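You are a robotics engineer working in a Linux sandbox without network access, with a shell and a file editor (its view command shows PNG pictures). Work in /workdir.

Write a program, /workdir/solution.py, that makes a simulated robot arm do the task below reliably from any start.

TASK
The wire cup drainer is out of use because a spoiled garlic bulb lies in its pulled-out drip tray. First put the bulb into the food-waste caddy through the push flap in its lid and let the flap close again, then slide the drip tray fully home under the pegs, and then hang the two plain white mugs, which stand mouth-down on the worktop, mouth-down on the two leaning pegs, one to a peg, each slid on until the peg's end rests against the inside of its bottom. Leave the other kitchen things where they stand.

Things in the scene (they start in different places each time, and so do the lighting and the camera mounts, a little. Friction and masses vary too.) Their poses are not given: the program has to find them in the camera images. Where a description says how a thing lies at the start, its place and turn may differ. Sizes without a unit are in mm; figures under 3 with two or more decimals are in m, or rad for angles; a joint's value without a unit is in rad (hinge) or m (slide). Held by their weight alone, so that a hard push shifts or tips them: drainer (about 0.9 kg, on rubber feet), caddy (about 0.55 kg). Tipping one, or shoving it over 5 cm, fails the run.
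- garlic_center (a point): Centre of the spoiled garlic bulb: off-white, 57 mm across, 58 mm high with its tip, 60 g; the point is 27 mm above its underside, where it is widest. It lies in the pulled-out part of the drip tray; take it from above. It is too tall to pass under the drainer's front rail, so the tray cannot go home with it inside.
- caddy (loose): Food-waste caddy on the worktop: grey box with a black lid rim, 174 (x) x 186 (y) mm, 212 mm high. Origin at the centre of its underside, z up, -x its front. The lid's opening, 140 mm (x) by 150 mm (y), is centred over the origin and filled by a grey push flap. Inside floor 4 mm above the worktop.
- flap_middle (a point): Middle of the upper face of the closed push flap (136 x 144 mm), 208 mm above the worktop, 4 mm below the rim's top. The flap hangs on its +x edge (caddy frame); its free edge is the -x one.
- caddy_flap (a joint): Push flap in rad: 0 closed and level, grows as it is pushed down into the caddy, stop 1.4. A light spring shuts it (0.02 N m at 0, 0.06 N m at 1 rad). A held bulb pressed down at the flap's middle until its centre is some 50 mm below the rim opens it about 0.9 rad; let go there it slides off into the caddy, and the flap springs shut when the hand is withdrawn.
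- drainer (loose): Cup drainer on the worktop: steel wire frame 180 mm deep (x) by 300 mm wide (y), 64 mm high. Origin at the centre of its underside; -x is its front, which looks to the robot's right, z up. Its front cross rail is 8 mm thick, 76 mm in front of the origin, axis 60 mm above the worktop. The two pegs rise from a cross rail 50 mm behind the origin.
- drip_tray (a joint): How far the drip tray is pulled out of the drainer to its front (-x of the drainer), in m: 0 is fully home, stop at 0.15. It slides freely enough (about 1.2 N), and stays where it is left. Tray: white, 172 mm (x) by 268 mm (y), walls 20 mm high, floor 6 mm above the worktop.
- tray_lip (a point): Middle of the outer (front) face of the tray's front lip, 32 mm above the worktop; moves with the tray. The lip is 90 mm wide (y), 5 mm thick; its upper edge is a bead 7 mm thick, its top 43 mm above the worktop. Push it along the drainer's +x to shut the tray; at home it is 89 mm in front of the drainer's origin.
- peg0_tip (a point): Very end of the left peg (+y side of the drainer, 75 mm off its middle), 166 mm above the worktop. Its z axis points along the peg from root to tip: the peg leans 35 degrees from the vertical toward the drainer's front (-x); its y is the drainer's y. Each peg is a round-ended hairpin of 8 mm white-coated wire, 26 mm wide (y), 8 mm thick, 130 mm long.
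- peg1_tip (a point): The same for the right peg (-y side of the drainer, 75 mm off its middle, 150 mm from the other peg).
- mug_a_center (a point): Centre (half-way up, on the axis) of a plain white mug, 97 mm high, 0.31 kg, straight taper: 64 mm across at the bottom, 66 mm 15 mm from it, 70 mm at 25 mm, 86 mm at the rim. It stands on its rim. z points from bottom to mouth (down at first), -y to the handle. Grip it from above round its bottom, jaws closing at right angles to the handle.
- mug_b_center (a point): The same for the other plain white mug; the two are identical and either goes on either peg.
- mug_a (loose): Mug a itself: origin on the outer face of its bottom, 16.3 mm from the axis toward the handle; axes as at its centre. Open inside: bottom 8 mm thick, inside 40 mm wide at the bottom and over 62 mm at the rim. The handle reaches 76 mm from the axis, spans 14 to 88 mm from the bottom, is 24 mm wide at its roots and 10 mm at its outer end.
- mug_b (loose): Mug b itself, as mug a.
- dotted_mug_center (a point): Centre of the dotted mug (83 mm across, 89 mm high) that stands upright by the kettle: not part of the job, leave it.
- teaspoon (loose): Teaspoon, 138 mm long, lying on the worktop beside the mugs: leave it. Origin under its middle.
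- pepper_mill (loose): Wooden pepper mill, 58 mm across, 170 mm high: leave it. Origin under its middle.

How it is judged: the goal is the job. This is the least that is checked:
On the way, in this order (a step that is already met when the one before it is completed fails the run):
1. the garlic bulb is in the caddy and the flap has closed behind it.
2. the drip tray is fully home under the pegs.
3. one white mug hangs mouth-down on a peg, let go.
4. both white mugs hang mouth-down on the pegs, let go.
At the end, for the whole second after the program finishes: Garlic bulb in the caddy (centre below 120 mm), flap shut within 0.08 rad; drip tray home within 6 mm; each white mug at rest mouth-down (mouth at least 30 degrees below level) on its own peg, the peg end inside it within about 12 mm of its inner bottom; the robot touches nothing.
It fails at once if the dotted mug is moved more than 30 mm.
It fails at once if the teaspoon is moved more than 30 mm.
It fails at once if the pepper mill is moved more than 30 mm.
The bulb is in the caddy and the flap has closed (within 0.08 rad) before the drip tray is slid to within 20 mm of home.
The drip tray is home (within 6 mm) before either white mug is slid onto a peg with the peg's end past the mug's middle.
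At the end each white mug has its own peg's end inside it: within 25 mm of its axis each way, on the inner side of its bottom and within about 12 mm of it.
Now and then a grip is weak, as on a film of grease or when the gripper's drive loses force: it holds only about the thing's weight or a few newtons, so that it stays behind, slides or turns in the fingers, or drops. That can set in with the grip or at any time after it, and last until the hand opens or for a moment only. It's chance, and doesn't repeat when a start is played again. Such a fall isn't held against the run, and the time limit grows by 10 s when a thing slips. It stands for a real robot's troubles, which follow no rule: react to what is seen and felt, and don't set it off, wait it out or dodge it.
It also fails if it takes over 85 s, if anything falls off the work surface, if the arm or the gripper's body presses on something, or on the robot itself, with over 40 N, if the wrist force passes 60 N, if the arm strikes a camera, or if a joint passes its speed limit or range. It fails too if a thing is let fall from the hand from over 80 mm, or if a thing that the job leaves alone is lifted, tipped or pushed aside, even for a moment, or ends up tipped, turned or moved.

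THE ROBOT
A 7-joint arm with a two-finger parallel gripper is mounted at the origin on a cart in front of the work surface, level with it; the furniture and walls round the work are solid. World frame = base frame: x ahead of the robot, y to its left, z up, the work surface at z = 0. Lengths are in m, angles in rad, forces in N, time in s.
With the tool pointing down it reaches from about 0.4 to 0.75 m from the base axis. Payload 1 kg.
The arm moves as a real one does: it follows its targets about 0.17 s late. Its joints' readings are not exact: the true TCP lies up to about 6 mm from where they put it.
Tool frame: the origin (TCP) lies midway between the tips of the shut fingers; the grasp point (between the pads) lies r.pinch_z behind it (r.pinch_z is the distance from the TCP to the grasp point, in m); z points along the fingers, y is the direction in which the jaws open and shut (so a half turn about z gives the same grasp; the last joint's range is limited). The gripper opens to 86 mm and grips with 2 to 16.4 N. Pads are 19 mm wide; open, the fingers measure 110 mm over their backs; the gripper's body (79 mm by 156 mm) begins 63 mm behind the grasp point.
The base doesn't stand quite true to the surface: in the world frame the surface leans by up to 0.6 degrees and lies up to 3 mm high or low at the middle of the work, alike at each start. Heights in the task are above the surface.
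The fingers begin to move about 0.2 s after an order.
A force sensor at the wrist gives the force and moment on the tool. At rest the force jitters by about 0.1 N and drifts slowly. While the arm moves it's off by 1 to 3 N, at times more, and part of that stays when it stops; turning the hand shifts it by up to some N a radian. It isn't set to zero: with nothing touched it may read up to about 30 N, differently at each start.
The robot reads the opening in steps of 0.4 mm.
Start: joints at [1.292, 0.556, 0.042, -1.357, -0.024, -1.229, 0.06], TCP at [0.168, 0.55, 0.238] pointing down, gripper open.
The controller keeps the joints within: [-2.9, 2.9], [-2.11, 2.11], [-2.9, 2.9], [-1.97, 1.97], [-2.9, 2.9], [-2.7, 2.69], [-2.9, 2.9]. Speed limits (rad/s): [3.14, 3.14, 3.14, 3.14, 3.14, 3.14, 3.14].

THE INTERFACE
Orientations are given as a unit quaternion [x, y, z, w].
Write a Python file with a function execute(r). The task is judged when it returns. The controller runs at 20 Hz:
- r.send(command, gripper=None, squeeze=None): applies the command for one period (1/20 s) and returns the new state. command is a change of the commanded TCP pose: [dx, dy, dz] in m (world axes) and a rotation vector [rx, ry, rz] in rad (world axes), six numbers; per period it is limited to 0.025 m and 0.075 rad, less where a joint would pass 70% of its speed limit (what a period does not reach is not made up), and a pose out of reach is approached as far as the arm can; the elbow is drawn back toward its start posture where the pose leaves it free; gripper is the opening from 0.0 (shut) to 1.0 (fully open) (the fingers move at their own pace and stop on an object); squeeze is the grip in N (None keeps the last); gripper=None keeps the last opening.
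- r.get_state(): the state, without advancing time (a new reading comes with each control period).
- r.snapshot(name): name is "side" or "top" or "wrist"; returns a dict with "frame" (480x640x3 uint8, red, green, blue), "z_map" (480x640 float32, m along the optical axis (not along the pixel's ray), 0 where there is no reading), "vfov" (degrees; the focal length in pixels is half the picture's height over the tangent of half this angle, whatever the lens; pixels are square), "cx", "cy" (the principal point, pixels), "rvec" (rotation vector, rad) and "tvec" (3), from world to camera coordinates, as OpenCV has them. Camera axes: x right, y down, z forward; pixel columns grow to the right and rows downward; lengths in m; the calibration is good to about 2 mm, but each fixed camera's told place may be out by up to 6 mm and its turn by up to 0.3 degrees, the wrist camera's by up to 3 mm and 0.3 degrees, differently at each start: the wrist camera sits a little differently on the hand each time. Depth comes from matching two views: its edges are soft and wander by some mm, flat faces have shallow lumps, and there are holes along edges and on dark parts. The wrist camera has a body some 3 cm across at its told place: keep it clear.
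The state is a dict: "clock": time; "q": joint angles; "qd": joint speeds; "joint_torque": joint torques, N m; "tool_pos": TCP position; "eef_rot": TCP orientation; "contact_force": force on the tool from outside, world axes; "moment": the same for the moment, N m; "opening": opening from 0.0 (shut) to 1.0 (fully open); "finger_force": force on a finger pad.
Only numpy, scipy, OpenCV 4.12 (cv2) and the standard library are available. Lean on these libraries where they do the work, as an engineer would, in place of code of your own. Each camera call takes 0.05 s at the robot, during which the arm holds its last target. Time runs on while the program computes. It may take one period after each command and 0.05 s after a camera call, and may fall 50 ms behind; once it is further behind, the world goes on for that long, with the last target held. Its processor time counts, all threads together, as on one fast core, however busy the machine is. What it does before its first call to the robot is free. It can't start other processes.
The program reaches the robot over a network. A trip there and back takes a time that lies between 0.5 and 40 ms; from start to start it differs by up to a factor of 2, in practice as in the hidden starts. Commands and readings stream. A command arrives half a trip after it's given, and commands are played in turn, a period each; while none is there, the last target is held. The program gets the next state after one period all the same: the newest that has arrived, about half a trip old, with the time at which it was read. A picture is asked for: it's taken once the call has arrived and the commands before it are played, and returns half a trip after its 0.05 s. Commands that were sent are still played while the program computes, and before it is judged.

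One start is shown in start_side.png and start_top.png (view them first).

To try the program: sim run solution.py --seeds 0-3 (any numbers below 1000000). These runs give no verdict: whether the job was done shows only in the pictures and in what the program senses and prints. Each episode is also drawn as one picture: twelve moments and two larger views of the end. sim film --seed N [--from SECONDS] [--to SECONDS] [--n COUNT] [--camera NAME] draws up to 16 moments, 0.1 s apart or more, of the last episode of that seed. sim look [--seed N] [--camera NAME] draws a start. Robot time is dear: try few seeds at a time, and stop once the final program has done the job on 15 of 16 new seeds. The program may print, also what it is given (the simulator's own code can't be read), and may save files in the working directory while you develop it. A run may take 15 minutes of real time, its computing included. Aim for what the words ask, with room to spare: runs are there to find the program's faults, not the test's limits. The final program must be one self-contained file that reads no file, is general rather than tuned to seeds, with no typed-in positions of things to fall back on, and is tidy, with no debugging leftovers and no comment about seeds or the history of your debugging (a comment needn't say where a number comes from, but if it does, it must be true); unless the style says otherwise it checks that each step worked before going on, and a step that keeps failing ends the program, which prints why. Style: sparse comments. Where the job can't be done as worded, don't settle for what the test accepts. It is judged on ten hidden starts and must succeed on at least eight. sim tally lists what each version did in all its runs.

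```bash
cd /workdir; ls -la; sim --help; nproc; python3 -V
```

View /workdir/start_side.png

View /workdir/start_top.png

```text
total 928
drwxr-xr-x  3 agent agent   4096 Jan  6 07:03 .
drwxr-xr-x 23 root  root    4096 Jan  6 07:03 ..
drwxr-xr-x  2 agent agent   4096 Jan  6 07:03 pics
-rw-r--r--  1 agent agent 465607 Jan  1  1970 start_side.png
-rw-r--r--  1 agent agent 467243 Jan  1  1970 start_top.png
usage: sim [-h] {run,look,film,tally} ...

positional arguments:
  {run,look,film,tally}

options:
  -h, --help            show this help message and exit
4
Python 3.13.15
```

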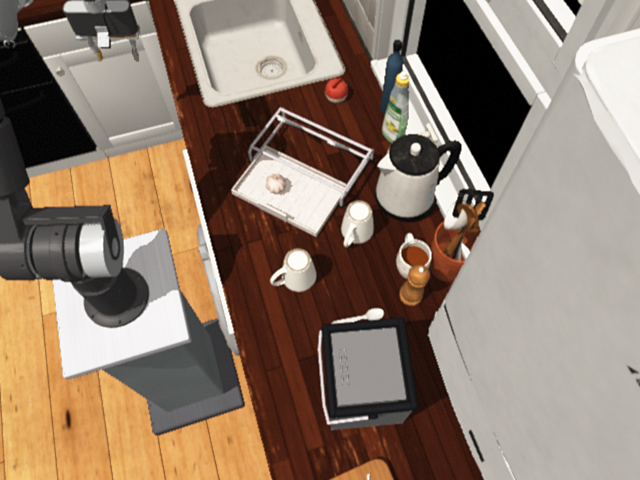

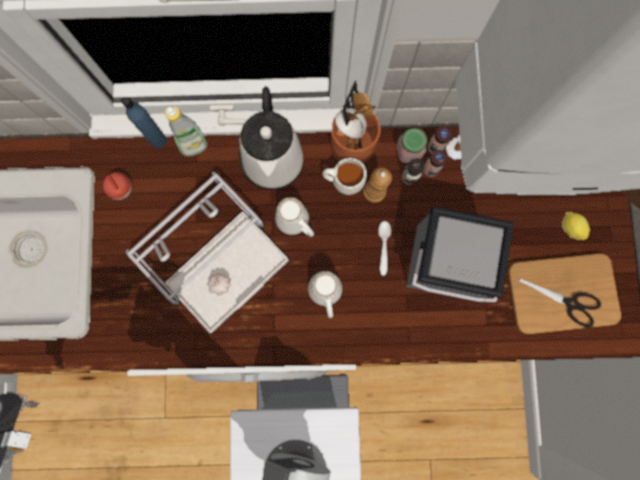

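```bash
cd /workdir; sim run --help; sim look --help; sim film --help; sim tally; ls pics; python3 -c "import matplotlib; print(matplotlib.__version__)"; pip list 2>/dev/null
```

```text
usage: sim run [-h] [--seeds SEEDS] [--film] program

positional arguments:
  program

options:
  -h, --help     show this help message and exit
  --seeds SEEDS
  --film
usage: sim look [-h] [--seed SEED] [--camera CAMERA]

options:
  -h, --help       show this help message and exit
  --seed SEED
  --camera CAMERA
usage: sim film [-h] [--seed SEED] [--from START] [--to STOP] [--n N]
                [--camera CAMERA]

options:
  -h, --help       show this help message and exit
  --seed SEED
  --from START
  --to STOP
  --n N
  --camera CAMERA
no runs yet
Traceback (most recent call last):
  File "<string>", line 1, in <module>
    import matplotlib; print(matplotlib.__version__)
    ^^^^^^^^^^^^^^^^^
ModuleNotFoundError: No module named 'matplotlib'
```

```bash
cd /workdir; mkdir -p data; cat > probe.py <<'E'
import pickle, time, os, numpy as np
def execute(r):
    s=r.get_state(); print(s, r.pinch_z, [a for a in dir(r) if not a.startswith('_')])
    d={n:r.snapshot(n) for n in ('top','side','wrist')}
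    d['s']=s
    pickle.dump(d,open('data/p_%d.pkl'%time.time_ns(),'wb'))
E
sim run probe.py --seeds 0-5; ls data pics
```

```text
seed 0: ran (1.49 s)
  peaks (forces smoothed over 0.04 s; joint_speed as a share of its limit): {'wrist_N': 0.91, 'joint_speed': 0.01}
  printed:
    {'clock': 0.0, 'q': array([ 1.29143518,  0.56657324,  0.04372005, -1.35827216, -0.02142244,
           -1.22937622,  0.06032999]), 'qd': array([-4.13796962e-03,  9.91977629e-03,  3.27110094e-04, -4.77875012e-03,
            2.34431856e-03,  5.12215743e-03,  3.57462444e-05]), 'joint_torque': array([ 1.39423665e-02, -2.99067521e+01, -1.68489297e+00,  1.23978860e+01,
           -6.22302104e-01, -3.98792596e-02,  6.34151165e-02]), 'tool_pos': array([0.16605258, 0.54941076, 0.23167205]), 'eef_rot': array([ 0.80343979,  0.59535292, -0.00571453,  0.00259886]), 'contact_force': array([  6.24950497,  12.06010296, -20.20376912]), 'moment': array([ 0.317178  , -0.3850378 , -0.13317014]), 'finger_force': 0.0, 'opening': 0.9988543371522095} 0.0115 ['Unreachable', 'get_state', 'pinch_z', 'send', 'snapshot']
seed 1: ran (1.52 s)
  peaks (forces smoothed over 0.04 s; joint_speed as a share of its limit): {'wrist_N': 0.91, 'joint_speed': 0.01}
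  printed:
    {'clock': 0.0, 'q': array([ 1.29145462,  0.56659106,  0.04369293, -1.35829151, -0.02141695,
           -1.22932479,  0.06029156]), 'qd': array([-0.00388617,  0.01055926,  0.00361234, -0.00328911,  0.00256047,
            0.00381511,  0.00052907]), 'joint_torque': array([ 2.31388383e-02, -2.98383216e+01, -1.65199594e+00,  1.24793448e+01,
           -5.61345097e-01, -1.35971592e-02,  6.23436791e-02]), 'tool_pos': array([0.16605431, 0.54941475, 0.23165657]), 'eef_rot': array([ 0.8034299 ,  0.59536635, -0.00570665,  0.00259759]), 'contact_force': array([  1.8093634 , -11.46262945,  -5.20888105]), 'moment': array([-0.13198658,  0.03131954, -0.12722821]), 'finger_force': 0.0, 'opening': 0.9988543371522095} 0.0115 ['Unreachable', 'get_state', 'pinch_z', 'send', 'snapshot']
seed 2: ran (1.52 s)
  peaks (forces smoothed over 0.04 s; joint_speed as a share of its limit): {'wrist_N': 0.91, 'joint_speed': 0.01}
  printed:
    {'clock': 0.0, 'q': array([ 1.2914808 ,  0.56659172,  0.04370543, -1.35827397, -0.0214381 ,
           -1.22930919,  0.06030451]), 'qd': array([-1.34263335e-03,  1.12462911e-02,  2.78510738e-03, -6.03409304e-03,
            2.34789928e-03,  2.93650383e-03, -3.20609670e-06]), 'joint_torque': array([ 1.27078543e-02, -2.99011330e+01, -1.75427071e+00,  1.23971396e+01,
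           -6.03554843e-01, -3.52349800e-02, -1.06032719e-02]), 'tool_pos': array([0.16604321, 0.54943274, 0.23166206]), 'eef_rot': array([ 0.80342088,  0.59537871, -0.00568976,  0.00259229]), 'contact_force': array([ -0.46682524,  -4.39643792, -17.32911564]), 'moment': array([ 0.1338994 ,  0.24676404, -0.06720597]), 'finger_force': 0.0, 'opening': 0.9988543371522095} 0.0115 ['Unreachable', 'get_state', 'pinch_z', 'send', 'snapshot']
seed 3: ran (1.52 s)
  peaks (forces smoothed over 0.04 s; joint_speed as a share of its limit): {'wrist_N': 0.91, 'joint_speed': 0.01}
  printed:
    {'clock': 0.0, 'q': array([ 1.29146194,  0.56658823,  0.04368601, -1.35827618, -0.02139077,
           -1.22933503,  0.06031065]), 'qd': array([-0.00224146,  0.01158613,  0.00141337, -0.00563317,  0.00151366,
            0.00146035, -0.00022776]), 'joint_torque': array([ 8.21826332e-02, -2.98719108e+01, -1.71854390e+00,  1.23346452e+01,
           -6.05333911e-01,  4.48379057e-03,  7.66254139e-02]), 'tool_pos': array([0.16604701, 0.54941922, 0.23166252]), 'eef_rot': array([ 0.8034379 ,  0.59535556, -0.0057103 ,  0.00258725]), 'contact_force': array([ 5.6819105 , -0.03446319,  0.50792849]), 'moment': array([ 0.00136381, -0.07791258, -0.04383731]), 'finger_force': 0.0, 'opening': 0.9988543371522095} 0.0115 ['Unreachable', 'get_state', 'pinch_z', 'send', 'snapshot']
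seed 4: ran (1.52 s)
  peaks (forces smoothed over 0.04 s; joint_speed as a share of its limit): {'wrist_N': 0.91, 'joint_speed': 0.01}
  printed:
    {'clock': 0.0, 'q': array([ 1.2914592 ,  0.56659188,  0.04369994, -1.35826059, -0.02141289,
           -1.22933636,  0.06026845]), 'qd': array([-0.0029139 ,  0.00986826,  0.00096266, -0.00437264,  0.00217407,
            0.00216314, -0.00023222]), 'joint_torque': array([ 3.72653221e-02, -2.99565141e+01, -1.74355062e+00,  1.24096889e+01,
           -6.36463787e-01,  5.48523605e-02, -2.71805482e-02]), 'tool_pos': array([0.16604993, 0.54942663, 0.23166569]), 'eef_rot': array([ 0.80342053,  0.59537907, -0.00570188,  0.00258872]), 'contact_force': array([-14.12782115,  -1.17105479,  -4.27952819]), 'moment': array([ 0.02039267,  0.43780945, -0.15804628]), 'finger_force': 0.0, 'opening': 0.9988543371522095} 0.0115 ['Unreachable', 'get_state', 'pinch_z', 'send', 'snapshot']
seed 5: ran (1.52 s)
  peaks (forces smoothed over 0.04 s; joint_speed as a share of its limit): {'wrist_N': 0.91, 'joint_speed': 0.01}
  printed:
    {'clock': 0.0, 'q': array([ 1.2914634 ,  0.56657126,  0.04369489, -1.35830583, -0.0214092 ,
           -1.22936079,  0.06026256]), 'qd': array([-0.00326062,  0.00910654,  0.00227681, -0.00480559,  0.00227266,
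            0.00033631, -0.00123058]), 'joint_torque': array([  0.06580751, -29.97313473,  -1.680833  ,  12.30314708,
            -0.64881223,  -0.05222958,   0.09134056]), 'tool_pos': array([0.16604244, 0.54940124, 0.23166296]), 'eef_rot': array([ 0.80341875,  0.59538123, -0.00572079,  0.00260444]), 'contact_force': array([  2.77994313, -14.19244129,  -2.76775365]), 'moment': array([-0.82533915, -0.27571017,  0.59599389]), 'finger_force': 0.0, 'opening': 0.9988543371522095} 0.0115 ['Unreachable', 'get_state', 'pinch_z', 'send', 'snapshot']
6 run
data:
p_1799219031075480214.pkl
p_1799219031091989521.pkl
p_1799219031130663453.pkl
p_1799219033259853359.pkl
p_1799219042731922519.pkl
p_1799219042826718955.pkl

pics:
```

```bash
cd /workdir; cat > v.py <<'E'
import pickle,glob,cv2,numpy as np
from scipy.spatial.transform import Rotation as R
np.set_printoptions(precision=4,suppress=True,linewidth=150)
fs=sorted(glob.glob('data/p_*.pkl'))
ims=[]
for f in fs:
    d=pickle.load(open(f,'rb'))
    print(f,d['s']['contact_force'])
    for n in('top','side','wrist'):
        c=d[n];Rm=cv2.Rodrigues(np.array(c['rvec']))[0];p=-Rm.T@np.ravel(c['tvec'])
        print(n,c['vfov'],c['cx'],c['cy'],p,Rm[2])
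        if n=='wrist':
            T=R.from_quat(d['s']['eef_rot']).as_matrix();print(T.T@(p-d['s']['tool_pos']));print(T.T@Rm.T)
    ims.append(d['top']['frame'][...,::-1])
cv2.imwrite('a.png',np.vstack([np.hstack(ims[:3]),np.hstack(ims[3:])]))
def dz(z,a,b): return cv2.applyColorMap((np.clip((z-a)/(b-a),0,1)*255).astype('u1'),cv2.COLORMAP_TURBO)
def cloud(c):
    f=240/np.tan(np.radians(c['vfov'])/2);v,u=np.mgrid[:480,:640];z=c['z_map']
    P=np.dstack([(u-c['cx'])*z/f,(v-c['cy'])*z/f,z]);Rm=cv2.Rodrigues(np.array(c['rvec']))[0]
    return (P-np.ravel(c['tvec']))@Rm
o=[]
for n in('top','side','wrist'):
    h=dz(cloud(d[n])[...,2],-.02,.23);h[d[n]['z_map']==0]=0
    o.append(np.vstack([d[n]['frame'][...,::-1],h]))
cv2.imwrite('b.png',np.hstack(o))
E
python3 v.py
```

View /workdir/a.png

View /workdir/b.png

```text
data/p_1799219031075480214.pkl [ 5.6819 -0.0345  0.5079]
top 46.17188625412547 312.1031674574702 240.91216187521204 [ 0.3705 -0.0451  1.4628] [ 0.1281  0.0004 -0.9918]
side 47.00943858937291 330.48009967371235 233.06759519459314 [ 0.3402 -0.6259  1.3215] [ 0.1605  0.4353 -0.8859]
wrist 59.75575189422513 325.1231988211018 243.0890373521192 [0.2075 0.6188 0.3752] [-0.0896 -0.2855 -0.9542]
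[ 0.0767  0.0191 -0.1446]
[[-0.0003 -0.9578 -0.2875]
 [ 1.     -0.0003 -0.0001]
 [ 0.     -0.2875  0.9578]]
data/p_1799219031091989521.pkl [  1.8094 -11.4626  -5.2089]
top 46.17188625412547 312.1031674574702 240.91216187521204 [ 0.3691 -0.0373  1.439 ] [ 0.1207 -0.0088 -0.9926]
side 47.00943858937291 330.48009967371235 233.06759519459314 [ 0.3582 -0.6184  1.3297] [ 0.137   0.4116 -0.901 ]
wrist 59.75575189422513 325.1231988211018 243.0890373521192 [0.2075 0.6188 0.3751] [-0.0897 -0.2856 -0.9541]
[ 0.0767  0.0191 -0.1445]
[[-0.0004 -0.9577 -0.2876]
 [ 1.     -0.0003 -0.0002]
 [ 0.0001 -0.2876  0.9577]]
data/p_1799219031130663453.pkl [  6.2495  12.0601 -20.2038]
top 46.17188625412547 312.1031674574702 240.91216187521204 [ 0.3693 -0.0266  1.4434] [ 0.1451 -0.0039 -0.9894]
side 47.00943858937291 330.48009967371235 233.06759519459314 [ 0.3407 -0.6235  1.3065] [ 0.1516  0.4314 -0.8893]
wrist 59.75575189422513 325.1231988211018 243.0890373521192 [0.2076 0.6188 0.3755] [-0.0895 -0.2853 -0.9542]
[ 0.0767  0.0192 -0.1448]
[[-0.0004 -0.9578 -0.2873]
 [ 1.     -0.0004 -0.    ]
 [-0.0001 -0.2873  0.9578]]
data/p_1799219033259853359.pkl [ -0.4668  -4.3964 -17.3291]
top 46.17188625412547 312.1031674574702 240.91216187521204 [ 0.3552 -0.0447  1.4678] [ 0.1413  0.0006 -0.99  ]
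side 47.00943858937291 330.48009967371235 233.06759519459314 [ 0.3633 -0.6235  1.3249] [ 0.1506  0.4464 -0.8821]
wrist 59.75575189422513 325.1231988211018 243.0890373521192 [0.2075 0.6188 0.3751] [-0.0897 -0.2856 -0.9541]
[ 0.0767  0.0191 -0.1445]
[[-0.0004 -0.9577 -0.2877]
 [ 1.     -0.0003 -0.0002]
 [ 0.0001 -0.2877  0.9577]]
data/p_1799219042731922519.pkl [  2.7799 -14.1924  -2.7678]
top 46.17188625412547 312.1031674574702 240.91216187521204 [ 0.3456 -0.0388  1.4655] [ 0.1526 -0.0063 -0.9883]
side 47.00943858937291 330.48009967371235 233.06759519459314 [ 0.3692 -0.6286  1.3157] [ 0.1293  0.4499 -0.8837]
wrist 59.75575189422513 325.1231988211018 243.0890373521192 [0.2075 0.6188 0.3752] [-0.0896 -0.2855 -0.9542]
[ 0.0767  0.0191 -0.1446]
[[-0.0004 -0.9578 -0.2875]
 [ 1.     -0.0004 -0.0002]
 [ 0.0001 -0.2875  0.9578]]
data/p_1799219042826718955.pkl [-14.1278  -1.1711  -4.2795]
top 46.17188625412547 312.1031674574702 240.91216187521204 [ 0.3713 -0.0391  1.4356] [ 0.147  -0.0111 -0.9891]
side 47.00943858937291 330.48009967371235 233.06759519459314 [ 0.3472 -0.6171  1.3303] [ 0.1588  0.4204 -0.8934]
wrist 59.75575189422513 325.1231988211018 243.0890373521192 [0.2075 0.6188 0.3752] [-0.0896 -0.2855 -0.9542]
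[ 0.0767  0.0191 -0.1446]
[[-0.0004 -0.9578 -0.2875]
 [ 1.     -0.0004 -0.0002]
 [ 0.0001 -0.2875  0.9578]]
```

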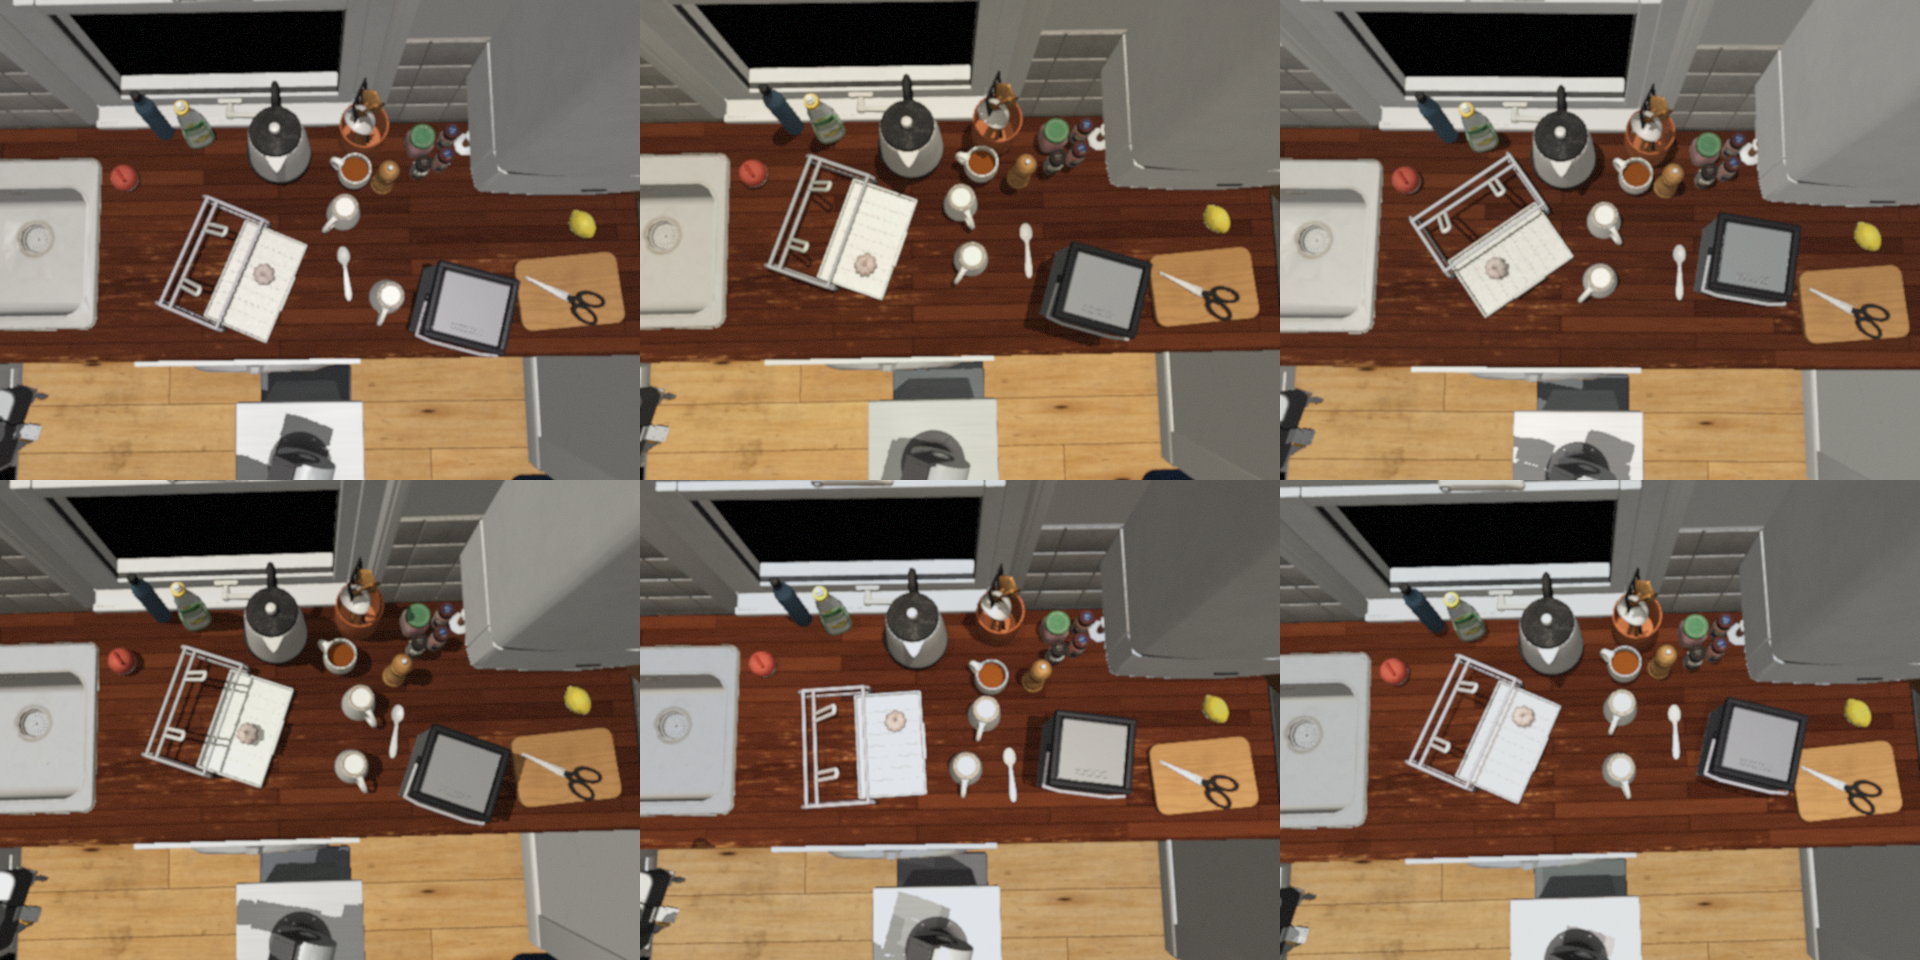

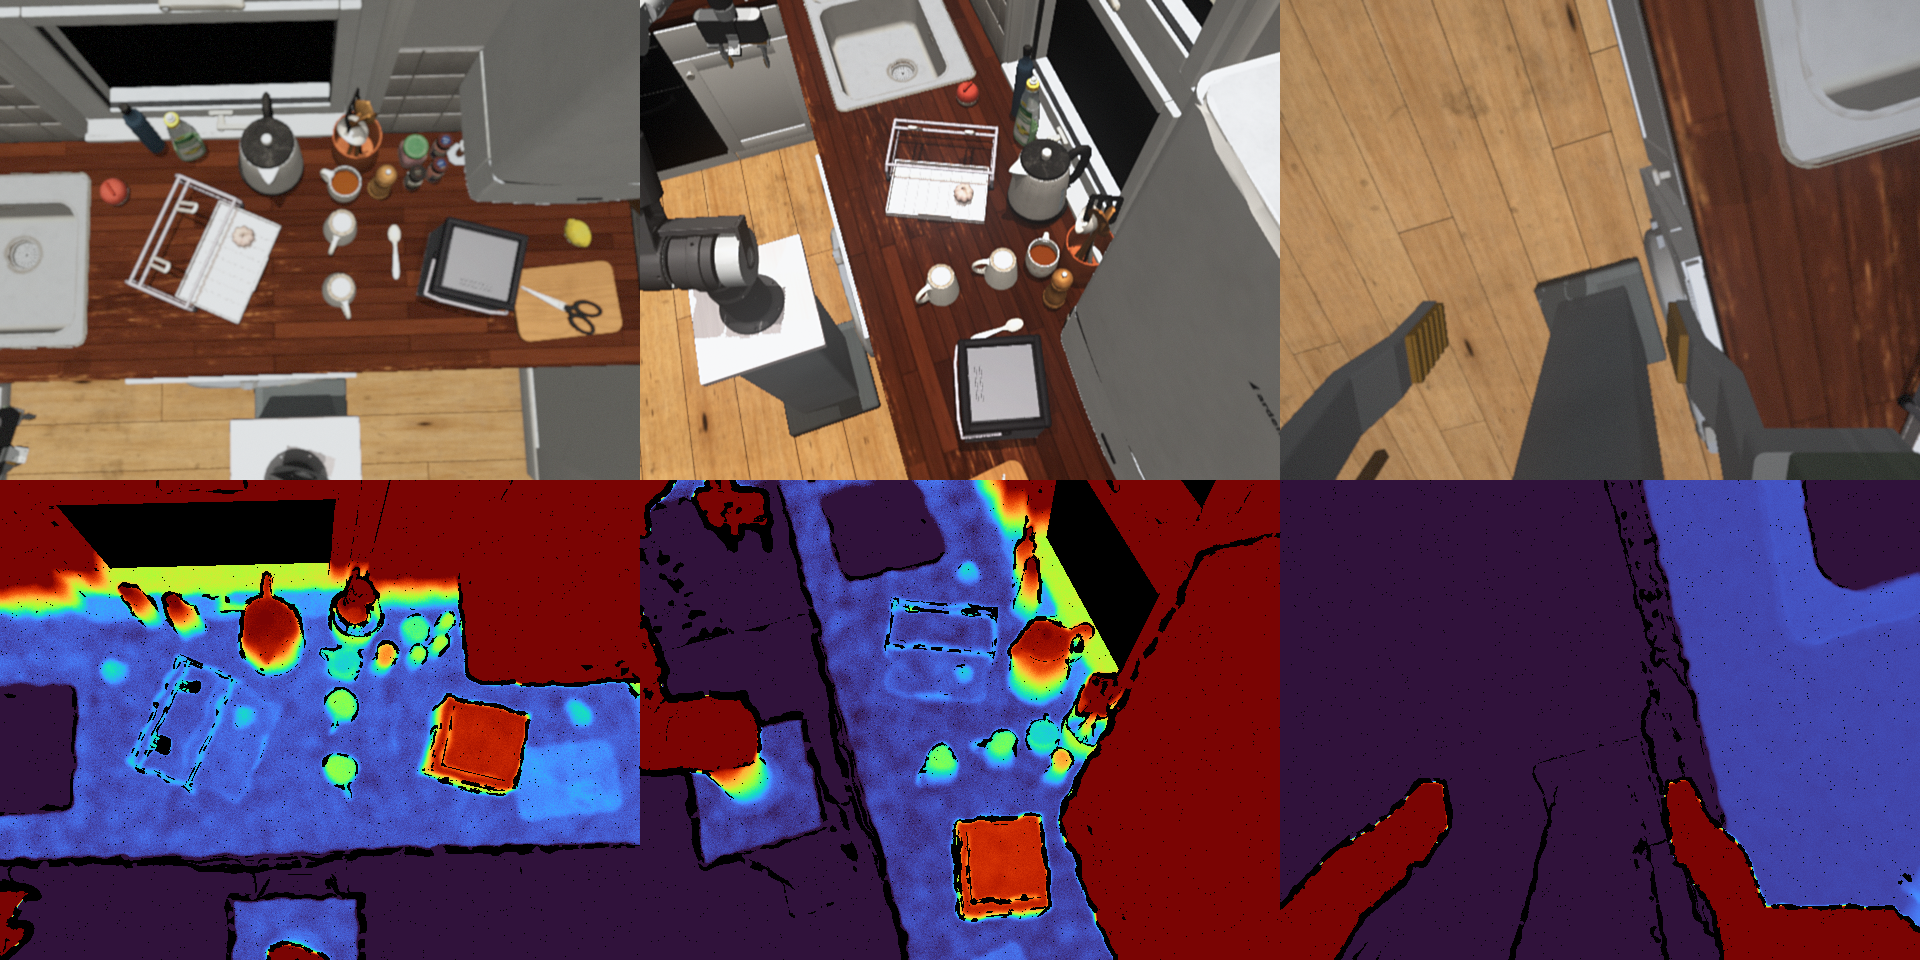

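```bash
cd /workdir; cat > probe2.py <<'E'
import pickle, time, os, numpy as np
from scipy.spatial.transform import Rotation as R
def down(yaw): return R.from_euler('z',yaw)*R.from_euler('x',np.pi)
def execute(r):
    s=r.get_state(); log=[]; shots=[{n:r.snapshot(n) for n in ('top','side')}]
    st=dict(p=s['tool_pos'].copy(),R=R.from_quat(s['eef_rot']))
    def send(p,Q,g=None):
        s=r.send(np.r_[p-st['p'],(Q*st['R'].inv()).as_rotvec()],g); st['p']=p; st['R']=Q
        log.append(dict(s,cp=p,cq=Q.as_quat())); return s
    def move(p,Q,T,g=None):
        p0,Q0=st['p'],st['R']; rv=(Q*Q0.inv()).as_rotvec(); n=int(T*20)
        for i in range(1,n+1):
            t=i/n; u=t*t*(3-2*t)
            send(p0+u*(np.array(p)-p0),R.from_rotvec(rv*u)*Q0,g)
        for i in range(14): s=send(st['p'],st['R'])
        shots.append(dict(s=s,**{n:r.snapshot(n) for n in ('wrist','side','top')}))
        print(s['clock'],np.round(s['tool_pos']-p,4),np.round((R.from_quat(s['eef_rot'])*Q.inv()).as_rotvec(),4),s['q'].round(2),s['contact_force'].round(1))
    move([.48,.2,.33],down(.3),2)
    move([.5,.12,.26],down(-.4),1.2)
    move([.52,-.08,.24],down(0),1.2)
    move([.45,-.33,.36],down(-.5),1.5,0.)
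    move([.42,.2,.3],R.from_rotvec([.5,-.35,0])*down(-.3),2.5,1.)
    pickle.dump(dict(log=log,shots=shots),open('data/q_%d.pkl'%time.time_ns(),'wb'))
E
sim run probe2.py --seeds 0-1; ls pics/*
```

```text
seed 0: ran (14.31 s)
  peaks (forces smoothed over 0.04 s; joint_speed as a share of its limit): {'wrist_N': 1.24, 'joint_speed': 0.3}
  printed:
    2.8167 [0.0029 0.0016 0.0055] [ 0.0001 -0.0111  0.0001] [ 0.55  0.43 -0.17 -1.3   0.07 -1.41  0.09] [  7.3  11.5 -19.9]
    4.9083 [0.0014 0.0006 0.004 ] [-0.0091 -0.0052 -0.0008] [ 0.43  0.47 -0.21 -1.45  0.09 -1.22  0.61] [  7.5  10.8 -19.9]
    7.0 [0.0017 0.0009 0.0068] [-0.0026 -0.0123  0.0022] [-0.05  0.47 -0.08 -1.49  0.04 -1.17 -0.14] [  7.   11.7 -19.6]
    9.4 [ 0.003 -0.     0.006] [-0.0081 -0.0091  0.0001] [-0.54  0.49 -0.08 -1.11  0.03 -1.53 -0.11] [  7.1  10.7 -19.4]
    12.8 [0.0011 0.0004 0.0064] [-0.005  -0.008  -0.0075] [ 0.34  0.06 -0.12 -1.96  0.61 -0.73  0.15] [  7.4  11.1 -19.1]
seed 1: ran (14.51 s, 0.07 s of it while the program computed)
  peaks (forces smoothed over 0.04 s; joint_speed as a share of its limit): {'wrist_N': 1.24, 'joint_speed': 0.3}
  printed:
    2.8333 [0.0028 0.0016 0.0055] [ 0.0001 -0.0111  0.    ] [ 0.55  0.43 -0.17 -1.3   0.07 -1.41  0.09] [  1.1 -11.1  -4.7]
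    4.95 [0.0014 0.0006 0.004 ] [-0.0091 -0.0053 -0.0009] [ 0.43  0.47 -0.21 -1.45  0.09 -1.22  0.61] [  0.8 -11.2  -4.6]
    7.0667 [0.0016 0.0008 0.0068] [-0.0026 -0.0122  0.0021] [-0.05  0.47 -0.08 -1.49  0.04 -1.17 -0.14] [  1.3 -11.1  -4.6]
    9.4833 [ 0.003  -0.      0.0061] [-0.0081 -0.0092  0.0001] [-0.54  0.49 -0.08 -1.11  0.03 -1.53 -0.11] [  0.7 -10.7  -4.6]
    12.9083 [0.0011 0.0004 0.0065] [-0.005  -0.0079 -0.0075] [ 0.34  0.06 -0.12 -1.96  0.61 -0.73  0.15] [  0.7 -11.1  -4.9]
seed 0 drawn, picture: /workdir/pics/film_8_0.png
seed 1 drawn, picture: /workdir/pics/film_8_1.png
2 run
pics/film_8_0.png
pics/film_8_1.png
```

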